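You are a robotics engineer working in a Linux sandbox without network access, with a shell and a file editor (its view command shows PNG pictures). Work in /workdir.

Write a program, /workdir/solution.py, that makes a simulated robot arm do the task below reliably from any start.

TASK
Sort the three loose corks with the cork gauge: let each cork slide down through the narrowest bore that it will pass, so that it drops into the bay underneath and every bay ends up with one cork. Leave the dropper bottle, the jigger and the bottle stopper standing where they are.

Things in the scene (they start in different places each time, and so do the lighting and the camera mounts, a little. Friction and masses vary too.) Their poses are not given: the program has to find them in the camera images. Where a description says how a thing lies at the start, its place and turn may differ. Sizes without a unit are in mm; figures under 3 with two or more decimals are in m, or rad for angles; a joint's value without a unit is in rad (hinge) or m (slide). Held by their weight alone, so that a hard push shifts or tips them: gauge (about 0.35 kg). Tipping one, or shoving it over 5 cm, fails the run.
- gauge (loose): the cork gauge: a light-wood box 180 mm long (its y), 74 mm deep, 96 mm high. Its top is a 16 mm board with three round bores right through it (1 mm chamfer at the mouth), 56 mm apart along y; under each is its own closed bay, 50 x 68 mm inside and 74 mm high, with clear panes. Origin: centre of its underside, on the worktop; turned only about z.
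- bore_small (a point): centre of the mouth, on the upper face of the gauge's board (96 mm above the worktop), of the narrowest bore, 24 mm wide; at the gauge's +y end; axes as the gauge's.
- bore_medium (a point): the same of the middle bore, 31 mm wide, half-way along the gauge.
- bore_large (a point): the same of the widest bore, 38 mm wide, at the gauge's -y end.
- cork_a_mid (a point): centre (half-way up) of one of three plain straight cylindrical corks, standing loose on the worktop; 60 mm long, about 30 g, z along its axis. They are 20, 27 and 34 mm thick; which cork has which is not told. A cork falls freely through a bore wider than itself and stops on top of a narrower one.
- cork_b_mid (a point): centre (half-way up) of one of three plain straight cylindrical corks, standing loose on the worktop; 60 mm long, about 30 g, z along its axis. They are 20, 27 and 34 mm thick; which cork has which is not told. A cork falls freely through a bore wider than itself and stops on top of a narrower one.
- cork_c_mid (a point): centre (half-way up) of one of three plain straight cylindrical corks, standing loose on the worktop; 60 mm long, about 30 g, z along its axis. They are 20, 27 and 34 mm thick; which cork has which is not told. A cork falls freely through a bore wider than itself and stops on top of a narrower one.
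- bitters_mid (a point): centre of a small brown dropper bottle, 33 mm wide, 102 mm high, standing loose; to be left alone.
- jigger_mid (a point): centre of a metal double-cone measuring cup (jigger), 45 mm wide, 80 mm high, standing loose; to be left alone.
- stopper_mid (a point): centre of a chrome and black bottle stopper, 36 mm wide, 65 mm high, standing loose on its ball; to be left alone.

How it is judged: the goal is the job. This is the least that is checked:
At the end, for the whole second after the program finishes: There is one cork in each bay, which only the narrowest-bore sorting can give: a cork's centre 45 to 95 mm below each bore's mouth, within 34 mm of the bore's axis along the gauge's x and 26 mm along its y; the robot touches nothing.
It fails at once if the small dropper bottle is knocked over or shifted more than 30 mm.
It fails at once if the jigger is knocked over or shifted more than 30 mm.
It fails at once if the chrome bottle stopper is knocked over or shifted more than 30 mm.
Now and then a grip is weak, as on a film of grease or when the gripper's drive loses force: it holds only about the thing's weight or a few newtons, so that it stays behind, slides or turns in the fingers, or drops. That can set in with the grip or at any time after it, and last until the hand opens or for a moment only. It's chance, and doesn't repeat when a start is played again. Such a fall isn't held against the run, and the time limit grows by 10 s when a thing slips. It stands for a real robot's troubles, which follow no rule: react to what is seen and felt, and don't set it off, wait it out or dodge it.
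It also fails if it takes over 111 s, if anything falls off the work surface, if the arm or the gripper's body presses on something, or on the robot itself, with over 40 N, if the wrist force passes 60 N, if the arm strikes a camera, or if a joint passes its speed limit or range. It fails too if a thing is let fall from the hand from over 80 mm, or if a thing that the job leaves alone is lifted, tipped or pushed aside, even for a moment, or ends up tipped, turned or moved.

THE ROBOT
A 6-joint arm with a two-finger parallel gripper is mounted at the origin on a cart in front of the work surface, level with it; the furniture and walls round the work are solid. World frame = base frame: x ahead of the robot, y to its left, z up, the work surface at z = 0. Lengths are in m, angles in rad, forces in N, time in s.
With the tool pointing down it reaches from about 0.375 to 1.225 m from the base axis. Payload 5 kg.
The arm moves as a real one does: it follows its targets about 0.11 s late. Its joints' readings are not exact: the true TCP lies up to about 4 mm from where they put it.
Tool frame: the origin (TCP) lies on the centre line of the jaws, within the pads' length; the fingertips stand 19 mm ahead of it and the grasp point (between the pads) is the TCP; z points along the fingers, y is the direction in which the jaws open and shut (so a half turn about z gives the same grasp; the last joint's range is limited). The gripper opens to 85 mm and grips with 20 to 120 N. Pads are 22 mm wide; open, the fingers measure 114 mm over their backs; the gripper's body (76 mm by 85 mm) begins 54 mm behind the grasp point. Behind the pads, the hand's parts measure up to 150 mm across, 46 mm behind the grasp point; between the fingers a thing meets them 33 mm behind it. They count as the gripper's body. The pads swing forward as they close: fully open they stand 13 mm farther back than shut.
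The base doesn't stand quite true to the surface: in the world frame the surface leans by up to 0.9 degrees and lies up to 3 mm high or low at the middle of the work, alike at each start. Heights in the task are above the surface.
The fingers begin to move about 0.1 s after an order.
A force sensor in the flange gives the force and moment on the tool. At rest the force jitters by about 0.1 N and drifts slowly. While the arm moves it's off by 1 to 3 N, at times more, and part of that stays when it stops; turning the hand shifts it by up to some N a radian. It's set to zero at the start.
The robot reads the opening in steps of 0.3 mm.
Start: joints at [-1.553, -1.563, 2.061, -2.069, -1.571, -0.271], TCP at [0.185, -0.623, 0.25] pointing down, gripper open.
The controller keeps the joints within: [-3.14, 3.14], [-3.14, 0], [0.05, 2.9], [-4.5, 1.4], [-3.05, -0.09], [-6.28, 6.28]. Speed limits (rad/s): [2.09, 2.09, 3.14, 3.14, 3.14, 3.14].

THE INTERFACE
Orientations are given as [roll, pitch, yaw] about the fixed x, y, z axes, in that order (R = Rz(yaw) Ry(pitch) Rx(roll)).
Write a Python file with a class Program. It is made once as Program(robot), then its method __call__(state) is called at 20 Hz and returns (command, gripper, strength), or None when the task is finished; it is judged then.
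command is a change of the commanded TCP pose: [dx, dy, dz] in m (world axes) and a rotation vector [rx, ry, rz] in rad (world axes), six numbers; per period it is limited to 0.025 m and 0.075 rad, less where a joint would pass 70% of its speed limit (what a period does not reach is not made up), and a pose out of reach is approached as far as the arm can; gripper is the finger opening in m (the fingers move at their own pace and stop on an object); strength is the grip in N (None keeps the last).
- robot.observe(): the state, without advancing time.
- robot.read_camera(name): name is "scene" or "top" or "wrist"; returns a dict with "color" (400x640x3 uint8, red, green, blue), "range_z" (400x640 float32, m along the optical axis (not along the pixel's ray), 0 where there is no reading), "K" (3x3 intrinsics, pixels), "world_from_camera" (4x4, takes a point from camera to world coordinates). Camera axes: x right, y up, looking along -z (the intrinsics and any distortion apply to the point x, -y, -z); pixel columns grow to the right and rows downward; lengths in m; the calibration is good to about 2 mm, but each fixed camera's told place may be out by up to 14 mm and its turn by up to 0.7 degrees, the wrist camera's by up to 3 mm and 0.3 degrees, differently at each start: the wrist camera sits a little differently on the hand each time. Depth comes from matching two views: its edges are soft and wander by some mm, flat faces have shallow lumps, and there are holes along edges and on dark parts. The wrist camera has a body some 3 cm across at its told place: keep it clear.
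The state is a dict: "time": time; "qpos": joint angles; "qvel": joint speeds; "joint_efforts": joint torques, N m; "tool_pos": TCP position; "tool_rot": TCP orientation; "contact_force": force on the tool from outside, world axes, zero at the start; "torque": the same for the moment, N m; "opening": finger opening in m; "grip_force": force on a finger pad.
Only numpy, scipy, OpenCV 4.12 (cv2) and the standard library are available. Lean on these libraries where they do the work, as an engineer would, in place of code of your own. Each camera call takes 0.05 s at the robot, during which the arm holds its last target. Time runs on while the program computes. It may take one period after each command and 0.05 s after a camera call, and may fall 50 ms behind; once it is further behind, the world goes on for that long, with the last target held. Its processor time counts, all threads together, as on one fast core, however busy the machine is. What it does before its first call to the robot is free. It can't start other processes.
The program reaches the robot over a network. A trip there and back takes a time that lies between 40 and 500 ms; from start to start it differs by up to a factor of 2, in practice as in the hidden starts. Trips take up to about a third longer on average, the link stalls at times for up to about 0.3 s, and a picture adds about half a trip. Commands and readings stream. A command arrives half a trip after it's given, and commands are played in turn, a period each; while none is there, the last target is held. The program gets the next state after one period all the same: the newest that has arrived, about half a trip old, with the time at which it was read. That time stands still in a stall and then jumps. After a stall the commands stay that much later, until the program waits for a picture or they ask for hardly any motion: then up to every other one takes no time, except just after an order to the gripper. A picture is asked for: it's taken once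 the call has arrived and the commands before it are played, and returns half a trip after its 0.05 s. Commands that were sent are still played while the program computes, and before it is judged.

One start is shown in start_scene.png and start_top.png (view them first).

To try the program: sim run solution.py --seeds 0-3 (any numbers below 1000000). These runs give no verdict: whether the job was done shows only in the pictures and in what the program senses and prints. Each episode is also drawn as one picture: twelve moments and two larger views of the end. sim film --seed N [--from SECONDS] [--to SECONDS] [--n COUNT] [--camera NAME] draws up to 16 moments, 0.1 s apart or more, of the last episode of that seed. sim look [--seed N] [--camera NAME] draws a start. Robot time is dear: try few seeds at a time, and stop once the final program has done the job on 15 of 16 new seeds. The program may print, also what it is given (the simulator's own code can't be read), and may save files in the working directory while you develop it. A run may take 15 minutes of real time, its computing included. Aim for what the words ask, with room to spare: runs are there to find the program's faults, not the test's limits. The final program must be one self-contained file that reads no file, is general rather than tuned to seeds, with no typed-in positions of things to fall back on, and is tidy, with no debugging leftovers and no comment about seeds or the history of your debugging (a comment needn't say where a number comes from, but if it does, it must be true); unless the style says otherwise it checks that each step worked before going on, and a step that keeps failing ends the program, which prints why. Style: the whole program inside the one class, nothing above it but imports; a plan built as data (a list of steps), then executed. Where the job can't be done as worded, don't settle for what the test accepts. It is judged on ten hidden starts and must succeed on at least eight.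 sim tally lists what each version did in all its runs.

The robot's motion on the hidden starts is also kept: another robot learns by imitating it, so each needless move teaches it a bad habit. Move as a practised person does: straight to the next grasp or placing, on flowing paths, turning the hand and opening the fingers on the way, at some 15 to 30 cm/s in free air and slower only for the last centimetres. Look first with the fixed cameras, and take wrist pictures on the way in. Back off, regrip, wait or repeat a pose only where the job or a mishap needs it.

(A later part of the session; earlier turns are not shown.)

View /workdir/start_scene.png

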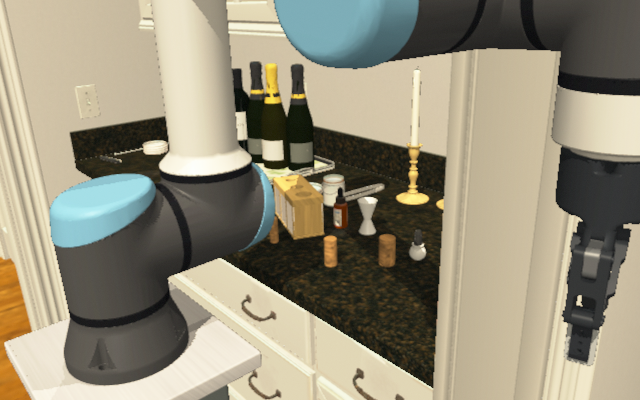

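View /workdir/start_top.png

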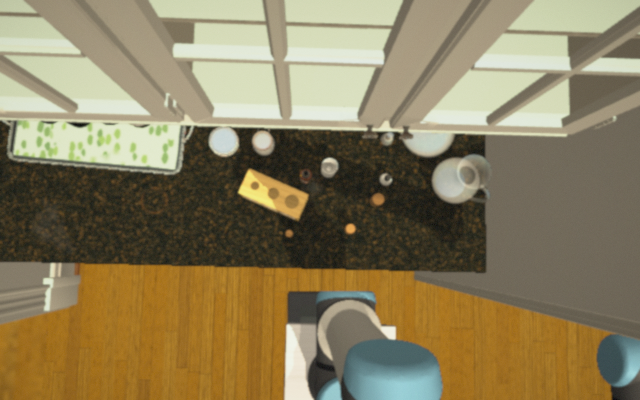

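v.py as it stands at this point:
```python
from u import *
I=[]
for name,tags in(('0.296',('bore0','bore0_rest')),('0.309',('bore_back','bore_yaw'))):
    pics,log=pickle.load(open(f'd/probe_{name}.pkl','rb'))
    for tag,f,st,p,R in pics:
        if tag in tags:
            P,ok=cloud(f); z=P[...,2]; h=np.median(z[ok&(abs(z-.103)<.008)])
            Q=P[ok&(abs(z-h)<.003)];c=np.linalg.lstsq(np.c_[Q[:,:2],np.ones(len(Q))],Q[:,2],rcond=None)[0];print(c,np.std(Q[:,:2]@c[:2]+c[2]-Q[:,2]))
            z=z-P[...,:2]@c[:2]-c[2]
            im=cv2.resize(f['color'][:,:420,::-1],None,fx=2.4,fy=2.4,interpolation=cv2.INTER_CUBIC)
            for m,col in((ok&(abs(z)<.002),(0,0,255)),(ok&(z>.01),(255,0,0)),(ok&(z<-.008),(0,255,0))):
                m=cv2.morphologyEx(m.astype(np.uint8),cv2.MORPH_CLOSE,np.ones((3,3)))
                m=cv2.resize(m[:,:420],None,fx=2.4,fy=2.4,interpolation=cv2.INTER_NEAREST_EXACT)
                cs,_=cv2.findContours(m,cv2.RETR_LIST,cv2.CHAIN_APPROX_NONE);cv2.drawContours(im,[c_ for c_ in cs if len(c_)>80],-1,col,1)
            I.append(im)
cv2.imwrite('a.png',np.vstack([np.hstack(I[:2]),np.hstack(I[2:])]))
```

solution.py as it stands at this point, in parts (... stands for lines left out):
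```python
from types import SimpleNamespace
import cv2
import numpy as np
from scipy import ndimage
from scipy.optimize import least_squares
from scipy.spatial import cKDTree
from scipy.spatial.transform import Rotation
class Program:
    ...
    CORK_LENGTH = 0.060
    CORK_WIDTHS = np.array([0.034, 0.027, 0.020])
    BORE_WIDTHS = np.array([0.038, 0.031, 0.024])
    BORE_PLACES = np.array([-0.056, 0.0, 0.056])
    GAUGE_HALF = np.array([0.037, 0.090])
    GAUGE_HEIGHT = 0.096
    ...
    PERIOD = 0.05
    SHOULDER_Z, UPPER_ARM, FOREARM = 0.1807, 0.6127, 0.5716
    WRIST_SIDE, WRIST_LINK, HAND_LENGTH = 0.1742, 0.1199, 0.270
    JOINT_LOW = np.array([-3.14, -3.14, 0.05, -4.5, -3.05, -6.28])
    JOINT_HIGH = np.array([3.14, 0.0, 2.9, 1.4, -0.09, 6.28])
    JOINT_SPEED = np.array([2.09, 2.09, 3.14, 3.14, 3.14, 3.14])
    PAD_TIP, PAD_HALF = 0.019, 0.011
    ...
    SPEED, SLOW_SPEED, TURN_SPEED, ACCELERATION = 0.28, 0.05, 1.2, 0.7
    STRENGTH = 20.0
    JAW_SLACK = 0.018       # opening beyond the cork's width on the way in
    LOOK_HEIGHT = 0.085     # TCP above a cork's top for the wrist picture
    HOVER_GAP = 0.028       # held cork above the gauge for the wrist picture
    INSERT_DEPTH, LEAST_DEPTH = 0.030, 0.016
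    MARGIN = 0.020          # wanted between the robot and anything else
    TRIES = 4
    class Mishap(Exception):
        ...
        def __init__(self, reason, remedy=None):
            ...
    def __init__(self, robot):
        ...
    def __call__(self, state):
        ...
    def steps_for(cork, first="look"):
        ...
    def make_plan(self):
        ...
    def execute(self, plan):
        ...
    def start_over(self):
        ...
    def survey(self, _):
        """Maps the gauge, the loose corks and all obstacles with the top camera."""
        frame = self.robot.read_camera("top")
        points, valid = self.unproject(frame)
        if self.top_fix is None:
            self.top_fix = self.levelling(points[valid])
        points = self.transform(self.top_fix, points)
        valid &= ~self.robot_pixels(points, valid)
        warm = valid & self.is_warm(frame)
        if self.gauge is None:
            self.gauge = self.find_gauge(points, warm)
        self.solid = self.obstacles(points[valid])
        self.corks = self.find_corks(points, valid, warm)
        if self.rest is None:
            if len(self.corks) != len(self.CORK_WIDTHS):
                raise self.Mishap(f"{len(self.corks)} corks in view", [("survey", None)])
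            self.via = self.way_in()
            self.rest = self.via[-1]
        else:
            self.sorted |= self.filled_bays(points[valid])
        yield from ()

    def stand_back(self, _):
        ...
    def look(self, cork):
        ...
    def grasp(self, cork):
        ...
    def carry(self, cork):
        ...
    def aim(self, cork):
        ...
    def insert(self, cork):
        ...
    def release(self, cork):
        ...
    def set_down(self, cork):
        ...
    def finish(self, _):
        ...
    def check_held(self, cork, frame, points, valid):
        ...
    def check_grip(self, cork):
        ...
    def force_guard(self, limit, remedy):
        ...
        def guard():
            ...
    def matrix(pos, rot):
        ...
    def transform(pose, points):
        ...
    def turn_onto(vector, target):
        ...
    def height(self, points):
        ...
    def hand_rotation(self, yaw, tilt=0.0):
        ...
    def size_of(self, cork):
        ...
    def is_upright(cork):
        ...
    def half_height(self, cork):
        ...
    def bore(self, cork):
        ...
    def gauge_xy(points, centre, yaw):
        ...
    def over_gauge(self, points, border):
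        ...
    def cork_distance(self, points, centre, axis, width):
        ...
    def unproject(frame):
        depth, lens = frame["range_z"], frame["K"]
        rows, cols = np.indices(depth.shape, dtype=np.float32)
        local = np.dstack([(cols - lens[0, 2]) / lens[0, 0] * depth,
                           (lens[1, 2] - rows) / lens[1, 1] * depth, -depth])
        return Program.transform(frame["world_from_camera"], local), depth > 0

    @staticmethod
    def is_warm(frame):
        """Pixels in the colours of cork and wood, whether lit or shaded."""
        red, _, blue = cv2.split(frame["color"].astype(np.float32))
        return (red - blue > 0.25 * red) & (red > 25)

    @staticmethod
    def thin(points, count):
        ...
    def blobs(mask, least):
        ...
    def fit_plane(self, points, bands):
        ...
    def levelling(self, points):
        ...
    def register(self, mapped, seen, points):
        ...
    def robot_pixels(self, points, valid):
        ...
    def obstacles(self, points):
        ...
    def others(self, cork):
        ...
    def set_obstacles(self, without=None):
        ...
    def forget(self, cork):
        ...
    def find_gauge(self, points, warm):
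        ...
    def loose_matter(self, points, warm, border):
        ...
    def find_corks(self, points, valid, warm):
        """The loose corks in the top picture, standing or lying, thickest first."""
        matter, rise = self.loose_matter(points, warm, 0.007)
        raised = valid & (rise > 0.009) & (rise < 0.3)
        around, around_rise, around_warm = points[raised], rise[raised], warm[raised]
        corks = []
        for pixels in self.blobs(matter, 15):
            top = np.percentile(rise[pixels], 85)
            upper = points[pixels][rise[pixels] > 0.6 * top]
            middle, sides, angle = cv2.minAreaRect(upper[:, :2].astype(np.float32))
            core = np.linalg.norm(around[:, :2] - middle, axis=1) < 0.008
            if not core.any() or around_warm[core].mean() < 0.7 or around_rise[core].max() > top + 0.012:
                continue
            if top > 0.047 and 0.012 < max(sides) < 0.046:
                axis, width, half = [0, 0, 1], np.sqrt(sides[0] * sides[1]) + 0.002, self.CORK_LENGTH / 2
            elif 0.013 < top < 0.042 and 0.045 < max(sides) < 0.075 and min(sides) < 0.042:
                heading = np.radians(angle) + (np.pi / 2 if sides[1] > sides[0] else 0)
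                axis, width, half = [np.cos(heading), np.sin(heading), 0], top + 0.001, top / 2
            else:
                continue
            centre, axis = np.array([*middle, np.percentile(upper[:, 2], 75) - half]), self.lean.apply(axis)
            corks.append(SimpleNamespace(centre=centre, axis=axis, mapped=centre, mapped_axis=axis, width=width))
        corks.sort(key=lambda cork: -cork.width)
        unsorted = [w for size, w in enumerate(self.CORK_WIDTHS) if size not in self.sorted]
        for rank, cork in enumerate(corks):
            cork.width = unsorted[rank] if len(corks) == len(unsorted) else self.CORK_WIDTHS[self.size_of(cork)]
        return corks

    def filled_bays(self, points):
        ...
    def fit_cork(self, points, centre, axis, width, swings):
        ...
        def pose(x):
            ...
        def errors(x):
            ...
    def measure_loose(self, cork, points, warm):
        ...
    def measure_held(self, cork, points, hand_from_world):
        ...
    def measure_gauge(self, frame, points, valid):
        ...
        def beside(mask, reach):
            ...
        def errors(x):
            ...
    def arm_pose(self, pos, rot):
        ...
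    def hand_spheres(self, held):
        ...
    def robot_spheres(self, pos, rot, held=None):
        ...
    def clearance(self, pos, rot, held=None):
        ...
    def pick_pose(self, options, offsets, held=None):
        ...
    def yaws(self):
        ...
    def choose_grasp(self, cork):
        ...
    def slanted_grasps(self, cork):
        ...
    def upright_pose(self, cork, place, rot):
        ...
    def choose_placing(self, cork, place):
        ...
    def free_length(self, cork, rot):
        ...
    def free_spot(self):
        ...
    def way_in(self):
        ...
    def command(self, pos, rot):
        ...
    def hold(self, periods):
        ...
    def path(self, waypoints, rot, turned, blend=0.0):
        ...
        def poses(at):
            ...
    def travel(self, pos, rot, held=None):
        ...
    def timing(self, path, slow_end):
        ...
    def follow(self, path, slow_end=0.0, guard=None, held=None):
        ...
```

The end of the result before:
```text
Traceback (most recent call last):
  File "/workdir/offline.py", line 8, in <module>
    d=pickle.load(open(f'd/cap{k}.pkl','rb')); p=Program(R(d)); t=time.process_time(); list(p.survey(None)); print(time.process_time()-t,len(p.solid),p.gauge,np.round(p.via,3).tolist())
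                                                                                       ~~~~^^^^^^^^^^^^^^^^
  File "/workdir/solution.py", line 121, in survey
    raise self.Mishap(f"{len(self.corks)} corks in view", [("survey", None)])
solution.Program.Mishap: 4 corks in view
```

```bash
cd /workdir; cat > v.py <<'E'
import pickle,sys,time,numpy as np
from solution import *
class R:
    def __init__(s,d): s.d=d
    def observe(s): return s.d['state']
    def read_camera(s,n): return s.d[n]
for k in range(4):
    d=pickle.load(open(f'd/cap{k}.pkl','rb')); p=Program(R(d))
    try: list(p.survey(None))
    except Exception as e: print(e)
    P,ok=p.unproject(d['top']);P=p.transform(p.top_fix,P)
    for c in p.corks:
        m=ok&(np.linalg.norm(P[...,:2]-c.centre[:2],axis=-1)<.008)
        print(k,c.centre.round(3),c.width,c.axis.round(1),np.median(d['top']['color'][m],0))
E
python3 v.py
```

```text
4 corks in view
0 [0.432 0.061 0.03 ] 0.034 [0. 0. 1.] [240. 180.  87.]
0 [ 0.47  -0.114  0.029] 0.027 [0. 0. 1.] [242.  188.   90.5]
0 [0.495 0.009 0.025] 0.02 [0. 0. 1.] [233.5 170.   82.5]
0 [0.498 0.458 0.029] 0.02 [0. 0. 1.] [222. 171.  87.]
2 corks in view
1 [ 0.483 -0.138  0.029] 0.034 [0. 0. 1.] [214. 149.  88.]
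1 [0.467 0.012 0.025] 0.02 [0. 0. 1.] [221.5 158.   93. ]
5 corks in view
2 [0.519 0.065 0.03 ] 0.034 [0. 0. 1.] [222. 163.  91.]
2 [0.72  0.109 0.017] 0.034 [-0.  1.  0.] [225.5 214.  176. ]
2 [0.467 0.097 0.028] 0.027 [0. 0. 1.] [222.  163.   92.5]
2 [ 0.529 -0.07   0.024] 0.02 [0. 0. 1.] [208.  148.5  84.5]
2 [0.635 0.797 0.006] 0.02 [0.9 0.5 0. ] [214.  214.5 137. ]
3 [0.47  0.056 0.033] 0.034 [0. 0. 1.] [239.  182.   94.5]
3 [ 0.467 -0.062  0.026] 0.027 [0. 0. 1.] [224. 160.  84.]
3 [0.523 0.122 0.025] 0.02 [0. 0. 1.] [231. 169.  88.]
```

```bash
cd /workdir; cat > v.py <<'E'
import pickle,sys,time,numpy as np
from solution import *
class R:
    def __init__(s,d): s.d=d
    def observe(s): return s.d['state']
    def read_camera(s,n): return s.d[n]
I=[]
for k in range(4):
    d=pickle.load(open(f'd/cap{k}.pkl','rb')); p=Program(R(d))
    try: list(p.survey(None))
    except Exception as e: print(e)
    P,ok=p.unproject(d['top']);P=p.transform(p.top_fix,P)
    rb=p.robot_pixels(P,ok);w=p.is_warm(d['top'])
    m,rise=p.loose_matter(P,ok&w,.007)
    im=d['top']['color'][...,::-1].copy();im[m]=(0,255,0);im[rb]=im[rb]//2+np.uint8([120,0,0]);I.append(cv2.resize(im,None,fx=1.5,fy=1.5,interpolation=0))
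    print(p.gauge)
    for px in p.blobs(m,15):
        top=np.percentile(rise[px],85);up=P[px][rise[px]>.6*top];print('  ',len(px[0]),round(top,3),np.round(cv2.minAreaRect(up[:,:2].astype(np.float32))[:2],3).tolist())
cv2.imwrite('a.png',np.vstack([np.hstack(I[:2]),np.hstack(I[2:])]))
E
python3 v.py
```

View /workdir/a.png

```text
4 corks in view
namespace(centre=array([0.4929069 , 0.35563046, 0.096     ]), yaw=np.float64(0.13082912013068762))
   26 0.043 [[0.682, -0.289], [0.009, 0.033]]
   20 0.039 [[0.703, 0.094], [0.007, 0.039]]
   18 0.039 [[0.699, -0.007], [0.009, 0.042]]
   35 0.056 [[0.701, 0.622], [0.034, 0.003]]
   53 0.02 [[0.686, 0.484], [0.019, 0.043]]
   214 0.068 [[0.663, 0.259], [0.057, 0.057]]
   37 0.061 [[0.682, -0.104], [0.021, 0.009]]
   25 0.046 [[0.7, 0.572], [0.022, 0.001]]
   19 0.035 [[0.702, 0.833], [0.022, 0.001]]
   22 0.056 [[0.697, 0.793], [0.034, 0.004]]
   26 0.033 [[0.682, -0.09], [0.02, 0.003]]
   22 0.038 [[0.702, 0.878], [0.03, 0.001]]
   23 0.046 [[0.7, 1.0], [0.048, 0.003]]
   22 0.03 [[0.702, 0.957], [0.038, 0.002]]
   15 0.04 [[0.657, -0.272], [0.004, 0.024]]
   24 0.013 [[0.645, 0.543], [0.013, 0.03]]
   22 0.051 [[0.624, -0.268], [0.002, 0.015]]
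   17 0.014 [[0.651, 0.96], [0.013, 0.015]]
   23 0.013 [[0.646, 0.818], [0.026, 0.013]]
   25 0.013 [[0.628, 0.82], [0.024, 0.013]]
   82 0.043 [[0.584, -0.341], [0.045, 0.026]]
   128 0.062 [[0.583, 0.14], [0.029, 0.034]]
   27 0.054 [[0.498, 0.458], [0.025, 0.006]]
   37 0.058 [[0.506, -0.327], [0.003, 0.039]]
   68 0.054 [[0.495, 0.009], [0.016, 0.018]]
   126 0.059 [[0.47, -0.114], [0.026, 0.025]]
   145 0.06 [[0.432, 0.061], [0.026, 0.031]]
2 corks in view
namespace(centre=array([0.39782792, 0.30859563, 0.096     ]), yaw=np.float64(6.1556529141623075))
   35 0.022 [[0.708, 0.531], [0.029, 0.013]]
   94 0.068 [[0.675, 0.239], [0.043, 0.057]]
   17 0.04 [[0.708, 0.872], [0.017, 0.003]]
   58 0.014 [[0.697, 0.863], [0.029, 0.038]]
   24 0.02 [[0.71, 0.926], [0.009, 0.036]]
   19 0.066 [[0.665, 0.209], [0.007, 0.034]]
   16 0.013 [[0.677, 0.745], [0.01, 0.016]]
   40 0.014 [[0.666, 0.515], [0.023, 0.034]]
   16 0.038 [[0.651, -0.338], [0.006, 0.031]]
   24 0.013 [[0.665, 0.89], [0.016, 0.024]]
   18 0.013 [[0.649, 0.934], [0.013, 0.019]]
   24 0.013 [[0.626, 0.518], [0.017, 0.032]]
   18 0.014 [[0.631, 0.695], [0.013, 0.012]]
   21 0.013 [[0.611, 0.727], [0.018, 0.016]]
   100 0.062 [[0.573, 0.129], [0.028, 0.034]]
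   183 0.059 [[0.483, -0.138], [0.033, 0.034]]
   91 0.055 [[0.467, 0.012], [0.021, 0.021]]
   63 0.052 [[0.459, 0.105], [0.015, 0.016]]
   24 0.046 [[0.402, 0.412], [0.006, 0.032]]
5 corks in view
namespace(centre=array([0.44280642, 0.29651877, 0.096     ]), yaw=np.float64(5.774224862829017))
   28 0.025 [[0.728, 0.747], [0.026, 0.007]]
   46 0.033 [[0.724, 0.536], [0.032, 0.006]]
   66 0.066 [[0.703, 0.246], [0.024, 0.046]]
   23 0.032 [[0.72, 0.109], [0.004, 0.057]]
   15 0.013 [[0.702, 0.874], [0.011, 0.022]]
   60 0.068 [[0.669, 0.236], [0.03, 0.058]]
   16 0.014 [[0.688, 0.753], [0.018, 0.011]]
   22 0.013 [[0.664, 0.671], [0.022, 0.016]]
   25 0.014 [[0.653, 0.77], [0.025, 0.013]]
   101 0.015 [[0.635, 0.797], [0.055, 0.033]]
   15 0.013 [[0.639, 0.888], [0.018, 0.01]]
   36 0.016 [[0.632, 0.59], [0.016, 0.024]]
   140 0.063 [[0.608, 0.143], [0.029, 0.033]]
   18 0.014 [[0.624, 0.737], [0.017, 0.014]]
   153 0.061 [[0.519, 0.065], [0.035, 0.029]]
   75 0.053 [[0.529, -0.07], [0.015, 0.022]]
   38 0.048 [[0.503, 0.379], [0.009, 0.049]]
   106 0.058 [[0.467, 0.097], [0.024, 0.023]]
   16 0.04 [[0.47, 0.401], [0.005, 0.022]]
namespace(centre=array([0.46517935, 0.25203589, 0.096     ]), yaw=np.float64(5.852508349913842))
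   77 0.069 [[0.694, 0.23], [0.063, 0.026]]
   22 0.035 [[0.732, 0.945], [0.007, 0.013]]
   35 0.015 [[0.707, 0.677], [0.018, 0.022]]
   44 0.015 [[0.706, 0.88], [0.029, 0.024]]
   19 0.065 [[0.672, 0.269], [0.018, 0.007]]
   30 0.015 [[0.689, 0.702], [0.016, 0.025]]
   31 0.014 [[0.676, 0.904], [0.028, 0.016]]
   24 0.016 [[0.658, 0.779], [0.036, 0.01]]
   134 0.063 [[0.618, 0.185], [0.035, 0.032]]
   23 0.014 [[0.639, 0.536], [0.016, 0.018]]
   39 0.014 [[0.63, 0.804], [0.038, 0.016]]
   81 0.054 [[0.523, 0.122], [0.019, 0.018]]
   39 0.048 [[0.513, 0.342], [0.007, 0.059]]
   142 0.063 [[0.47, 0.056], [0.031, 0.03]]
   106 0.056 [[0.467, -0.062], [0.023, 0.025]]
```

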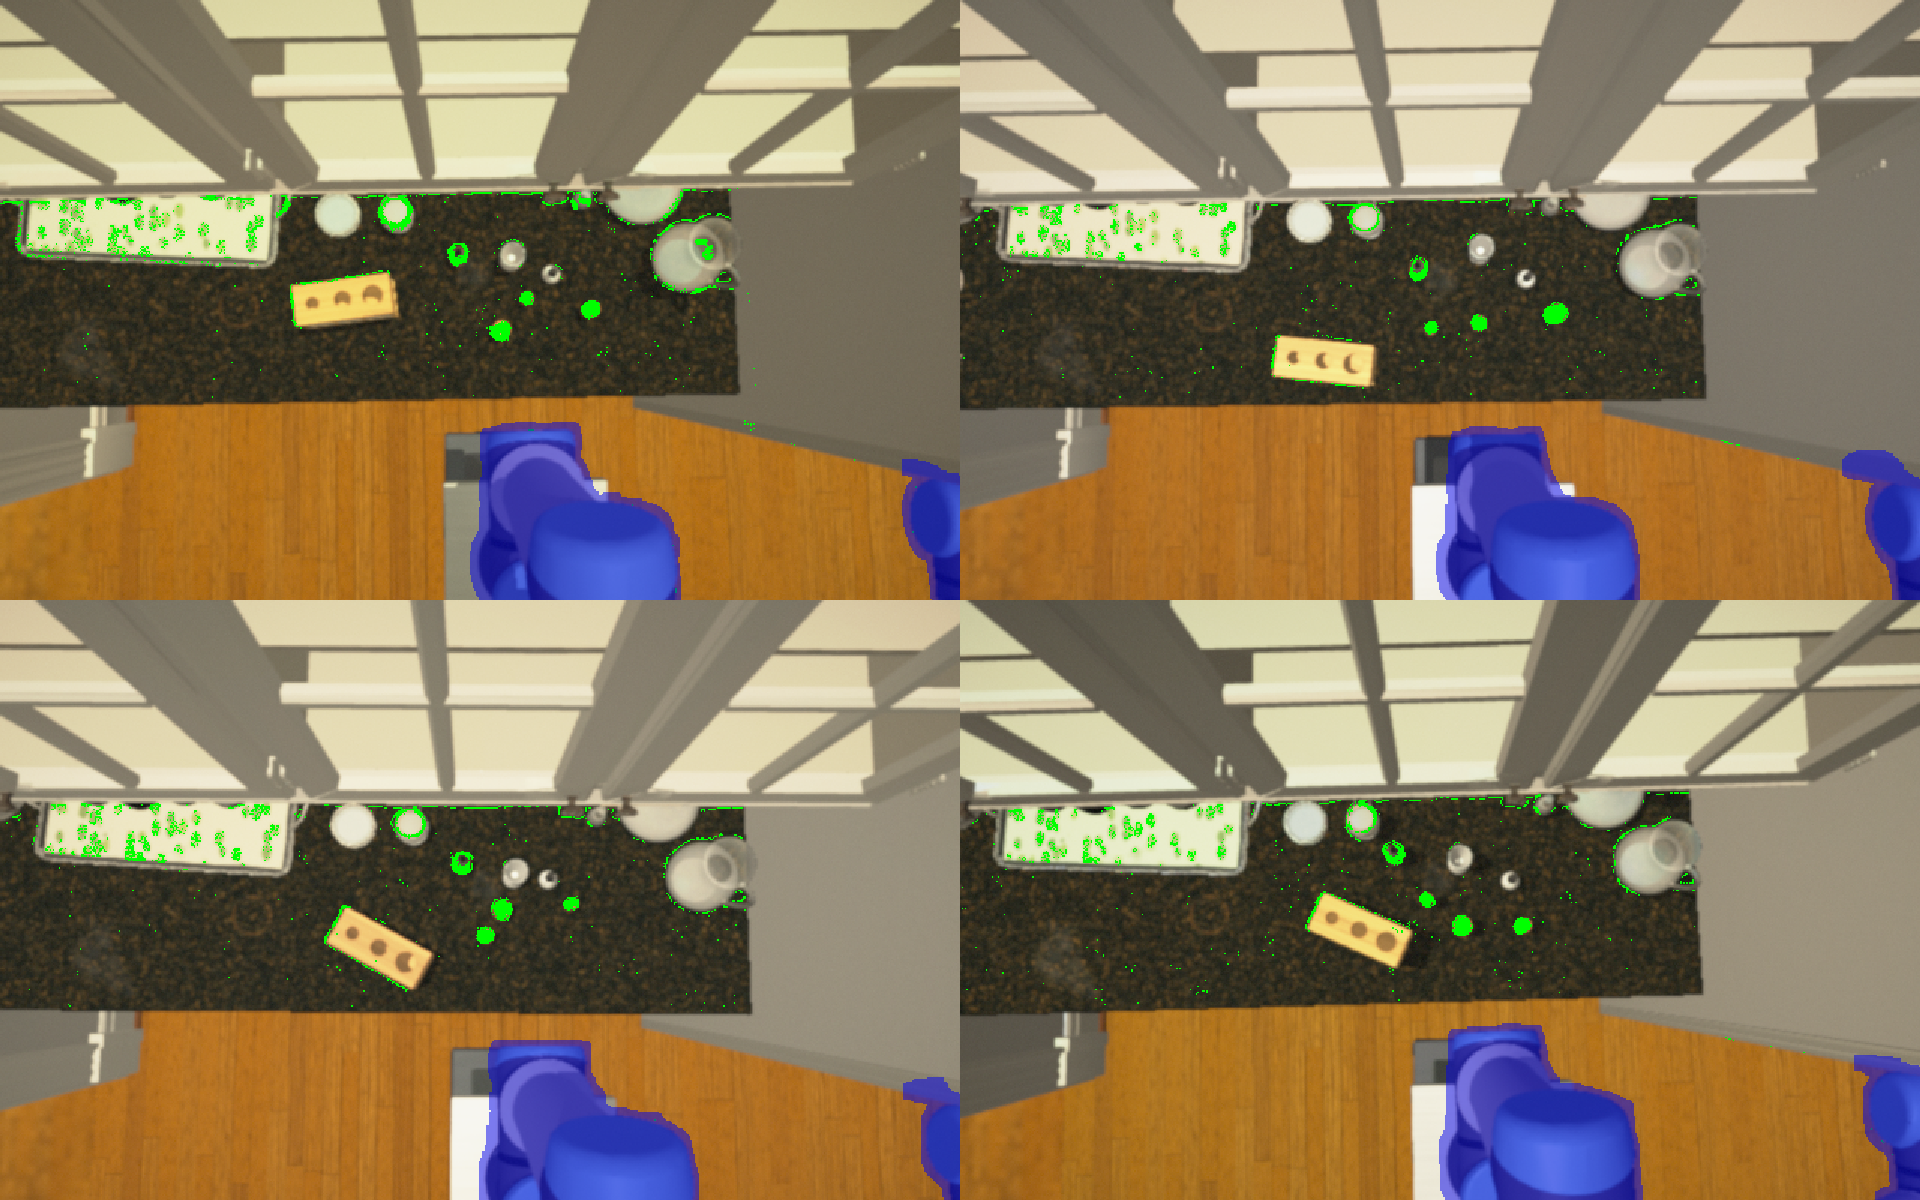

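```bash
cd /workdir; python3 - <<'E'
s=open('solution.py').read()
a=s.index('        matter, rise = self.loose_matter(points, warm, 0.007)'); b=s.index('        corks.sort(key')
s=s[:a]+'''        matter, rise = self.loose_matter(points, warm, 0.007)
        square = np.ones((3, 3), np.uint8)
        solid = cv2.morphologyEx(cv2.medianBlur(matter.astype(np.uint8), 3), cv2.MORPH_OPEN, square)
        labels, _ = ndimage.label(solid)
        raised = valid & (rise > 0.009) & (rise < 0.3)
        around, around_rise, around_warm = points[raised], rise[raised], warm[raised]
        corks = []
        for pixels in ndimage.value_indices(labels * matter, ignore_value=0).values():
            top = np.percentile(rise[pixels], 92)
            upper = points[pixels][rise[pixels] > 0.55 * top]
            middle, sides, angle = cv2.minAreaRect(upper[:, :2].astype(np.float32))
            core = np.linalg.norm(around[:, :2] - middle, axis=1) < 0.007
            if len(upper) < 14 or not 0.009 < min(sides) < 0.042 or not core.any():
                continue
            if around_warm[core].mean() < 0.7 or around_rise[core].max() > top + 0.018:
                continue
            if top > 0.044 and max(sides) < 0.046:
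                axis, width, half = [0, 0, 1], np.sqrt(sides[0] * sides[1]) + 0.002, self.CORK_LENGTH / 2
            elif 0.013 < top < 0.044 and 0.042 < max(sides) < 0.075:
                heading = np.radians(angle) + (np.pi / 2 if sides[1] > sides[0] else 0)
                axis, width, half = [np.cos(heading), np.sin(heading), 0], top + 0.001, top / 2
            else:
                continue
            support = np.median(points[pixels][:, 2] - rise[pixels])
            centre, axis = np.array([*middle, support + half]), self.lean.apply(axis)
            corks.append(SimpleNamespace(centre=centre, axis=axis, mapped=centre, mapped_axis=axis, width=width))
'''+s[b:]
s=s.replace('''    def is_warm(frame):
''','''    def is_warm(frame, strength=0.25):
''').replace('red - blue > 0.25 * red','red - blue > strength * red')
s=s.replace('''        warm = valid & self.is_warm(frame)
        if self.gauge is None:
            self.gauge = self.find_gauge(points, warm)
''','''        if self.gauge is None:
            self.gauge = self.find_gauge(points, valid & self.is_warm(frame))
''').replace('self.find_corks(points, valid, warm)\n        if','self.find_corks(points, valid, valid & self.is_warm(frame, 0.4))\n        if')
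open('solution.py','w').write(s)
E
OMP_NUM_THREADS=1 python3 offline.py
```

```text
0.07078659199999998 63757 namespace(centre=array([0.4929069 , 0.35563046, 0.096     ]), yaw=np.float64(0.13082912013068762)) [[0.101, -0.593, 0.25], [0.101, -0.331, 0.25], [0.274, -0.211, 0.25]]
[[-1.55331829 -1.56402168  2.06205868 -2.06893726 -1.57079859 -0.27131586]]
knobs [ 0.57887429 -0.07492015  0.4594218 ] [0.59285481 0.0203455  0.5110772 ]
[0.432 0.061 0.03 ] 0.034 [180.   0.   0.] [0.02] [0.02] 0.022661695999999953
[ 0.47  -0.114  0.03 ] 0.027 [180.   0.   0.] [0.02] [0.02] 0.022274665000000027
[0.495 0.009 0.03 ] 0.02 [180.   0.   0.] [0.02] [0.02] 0.023394727000000004
0.06633219600000001 63834 namespace(centre=array([0.39782792, 0.30859563, 0.096     ]), yaw=np.float64(6.1556529141623075)) [[0.107, -0.593, 0.25], [0.107, -0.36, 0.25], [0.296, -0.231, 0.25]]
[[-1.55331575 -1.56402266  2.06205629 -2.06893197 -1.57078957 -0.27131938]]
knobs [ 0.58813459 -0.10374403  0.46883346] [ 0.60242789 -0.00999457  0.510865  ]
[ 0.483 -0.139  0.03 ] 0.034 [180.   0.   0.] [0.02] [0.02] 0.02676760100000003
[0.467 0.012 0.03 ] 0.027 [180.   0.   0.] [0.02] [0.02] 0.022953275999999967
[0.459 0.105 0.03 ] 0.02 [180.   0.   0.] [0.02] [0.02] 0.02473586799999994
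0.06831768900000001 65507 namespace(centre=array([0.44280642, 0.29651877, 0.096     ]), yaw=np.float64(5.774224862829017)) [[0.108, -0.593, 0.25], [0.108, -0.349, 0.25], [0.291, -0.221, 0.25]]
[[-1.553325   -1.56402785  2.06206804 -2.06893058 -1.57080049 -0.27133361]]
knobs [ 0.59407204 -0.09010319  0.46368608] [0.60995573 0.00259463 0.50852811]
[0.517 0.065 0.03 ] 0.034 [180.   0.   0.] [0.02] [0.02] 0.023731276999999995
[0.467 0.097 0.03 ] 0.027 [180.   0.   0.] [0.02] [0.02] 0.022721007000000015
[ 0.529 -0.07   0.03 ] 0.02 [180.   0.   0.] [0.02] [0.02] 0.030710835000000047
0.06574519499999998 65394 namespace(centre=array([0.46517935, 0.25203589, 0.096     ]), yaw=np.float64(5.852508349913842)) [[0.113, -0.593, 0.25], [0.113, -0.35, 0.25], [0.295, -0.219, 0.25]]
[[-1.55330928 -1.56402147  2.06206301 -2.06893121 -1.57080589 -0.27131049]]
knobs [ 0.59903099 -0.09049006  0.4508151 ] [0.61166379 0.00710522 0.50796252]
[0.47  0.055 0.03 ] 0.034 [180.   0.   0.] [0.02] [0.02] 0.023393816999999983
[ 0.466 -0.062  0.03 ] 0.027 [180.   0.   0.] [0.02] [0.02] 0.021950474999999914
[0.523 0.122 0.03 ] 0.02 [180.   0.   0.] [0.02] [0.02] 0.026142989999999977
namespace(width=np.float64(0.034), centre=array([0.50428784, 0.06958401, 0.03153248]), axis=array([0., 0., 1.]))
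namespace(centre=array([0.43049541, 0.29955695, 0.10178218]), yaw=np.float64(5.774224862829017)) 0.054198331999999905
[ 0.06718764  0.01903447 -0.12555237]
bore0 True [-1.3  1.1 22.7] [ 0.005  0.    -1.   ] [427.2 295.3  99. ] 331.77 0.037
bore0_rest True [-1.2  1.2 22.6] [ 0.003  0.    -1.   ] [427.3 295.3  99. ] 331.81 0.037
bore_back True [-1.2  1.1 22.6] [-0.  0. -1.] [426.9 295.5  98.8] 331.74 0.04
bore_yaw True [-1.3  1.1 22.6] [ 0.002  0.    -1.   ] [428.  292.7  98.8] 331.83 0.034
bore_small True [-1.3  1.1 22.7] [ 0.004  0.    -1.   ] [426.4 294.6  99. ] 331.83 0.032
namespace(width=np.float64(0.034), centre=array([ 0.48037321, -0.12214881,  0.03028128]), axis=array([0., 0., 1.]))
namespace(centre=array([0.39526894, 0.32426198, 0.10403687]), yaw=np.float64(6.1556529141623075)) 0.051185388999999804
[ 0.06641701  0.01809849 -0.124433  ]
bore0 True [-2.7 -0.8 23.6] [ 0.004  0.    -1.   ] [392.1 320.8  99.4] 352.74 0.037
bore0_rest True [-2.7 -0.8 23.7] [ 0.003  0.    -1.   ] [392.1 320.8  99.4] 352.77 0.035
bore_back True [-2.8 -0.8 23.7] [ 0.004  0.    -1.   ] [391.8 321.   99.2] 352.79 0.036
bore_yaw True [-2.8 -0.7 23.7] [ 0.008  0.    -1.   ] [391.2 319.3  99.3] 352.68 0.035
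bore_small True [-2.7 -0.9 23.7] [ 0.004  0.    -1.   ] [391.  321.   99.2] 352.74 0.036
```

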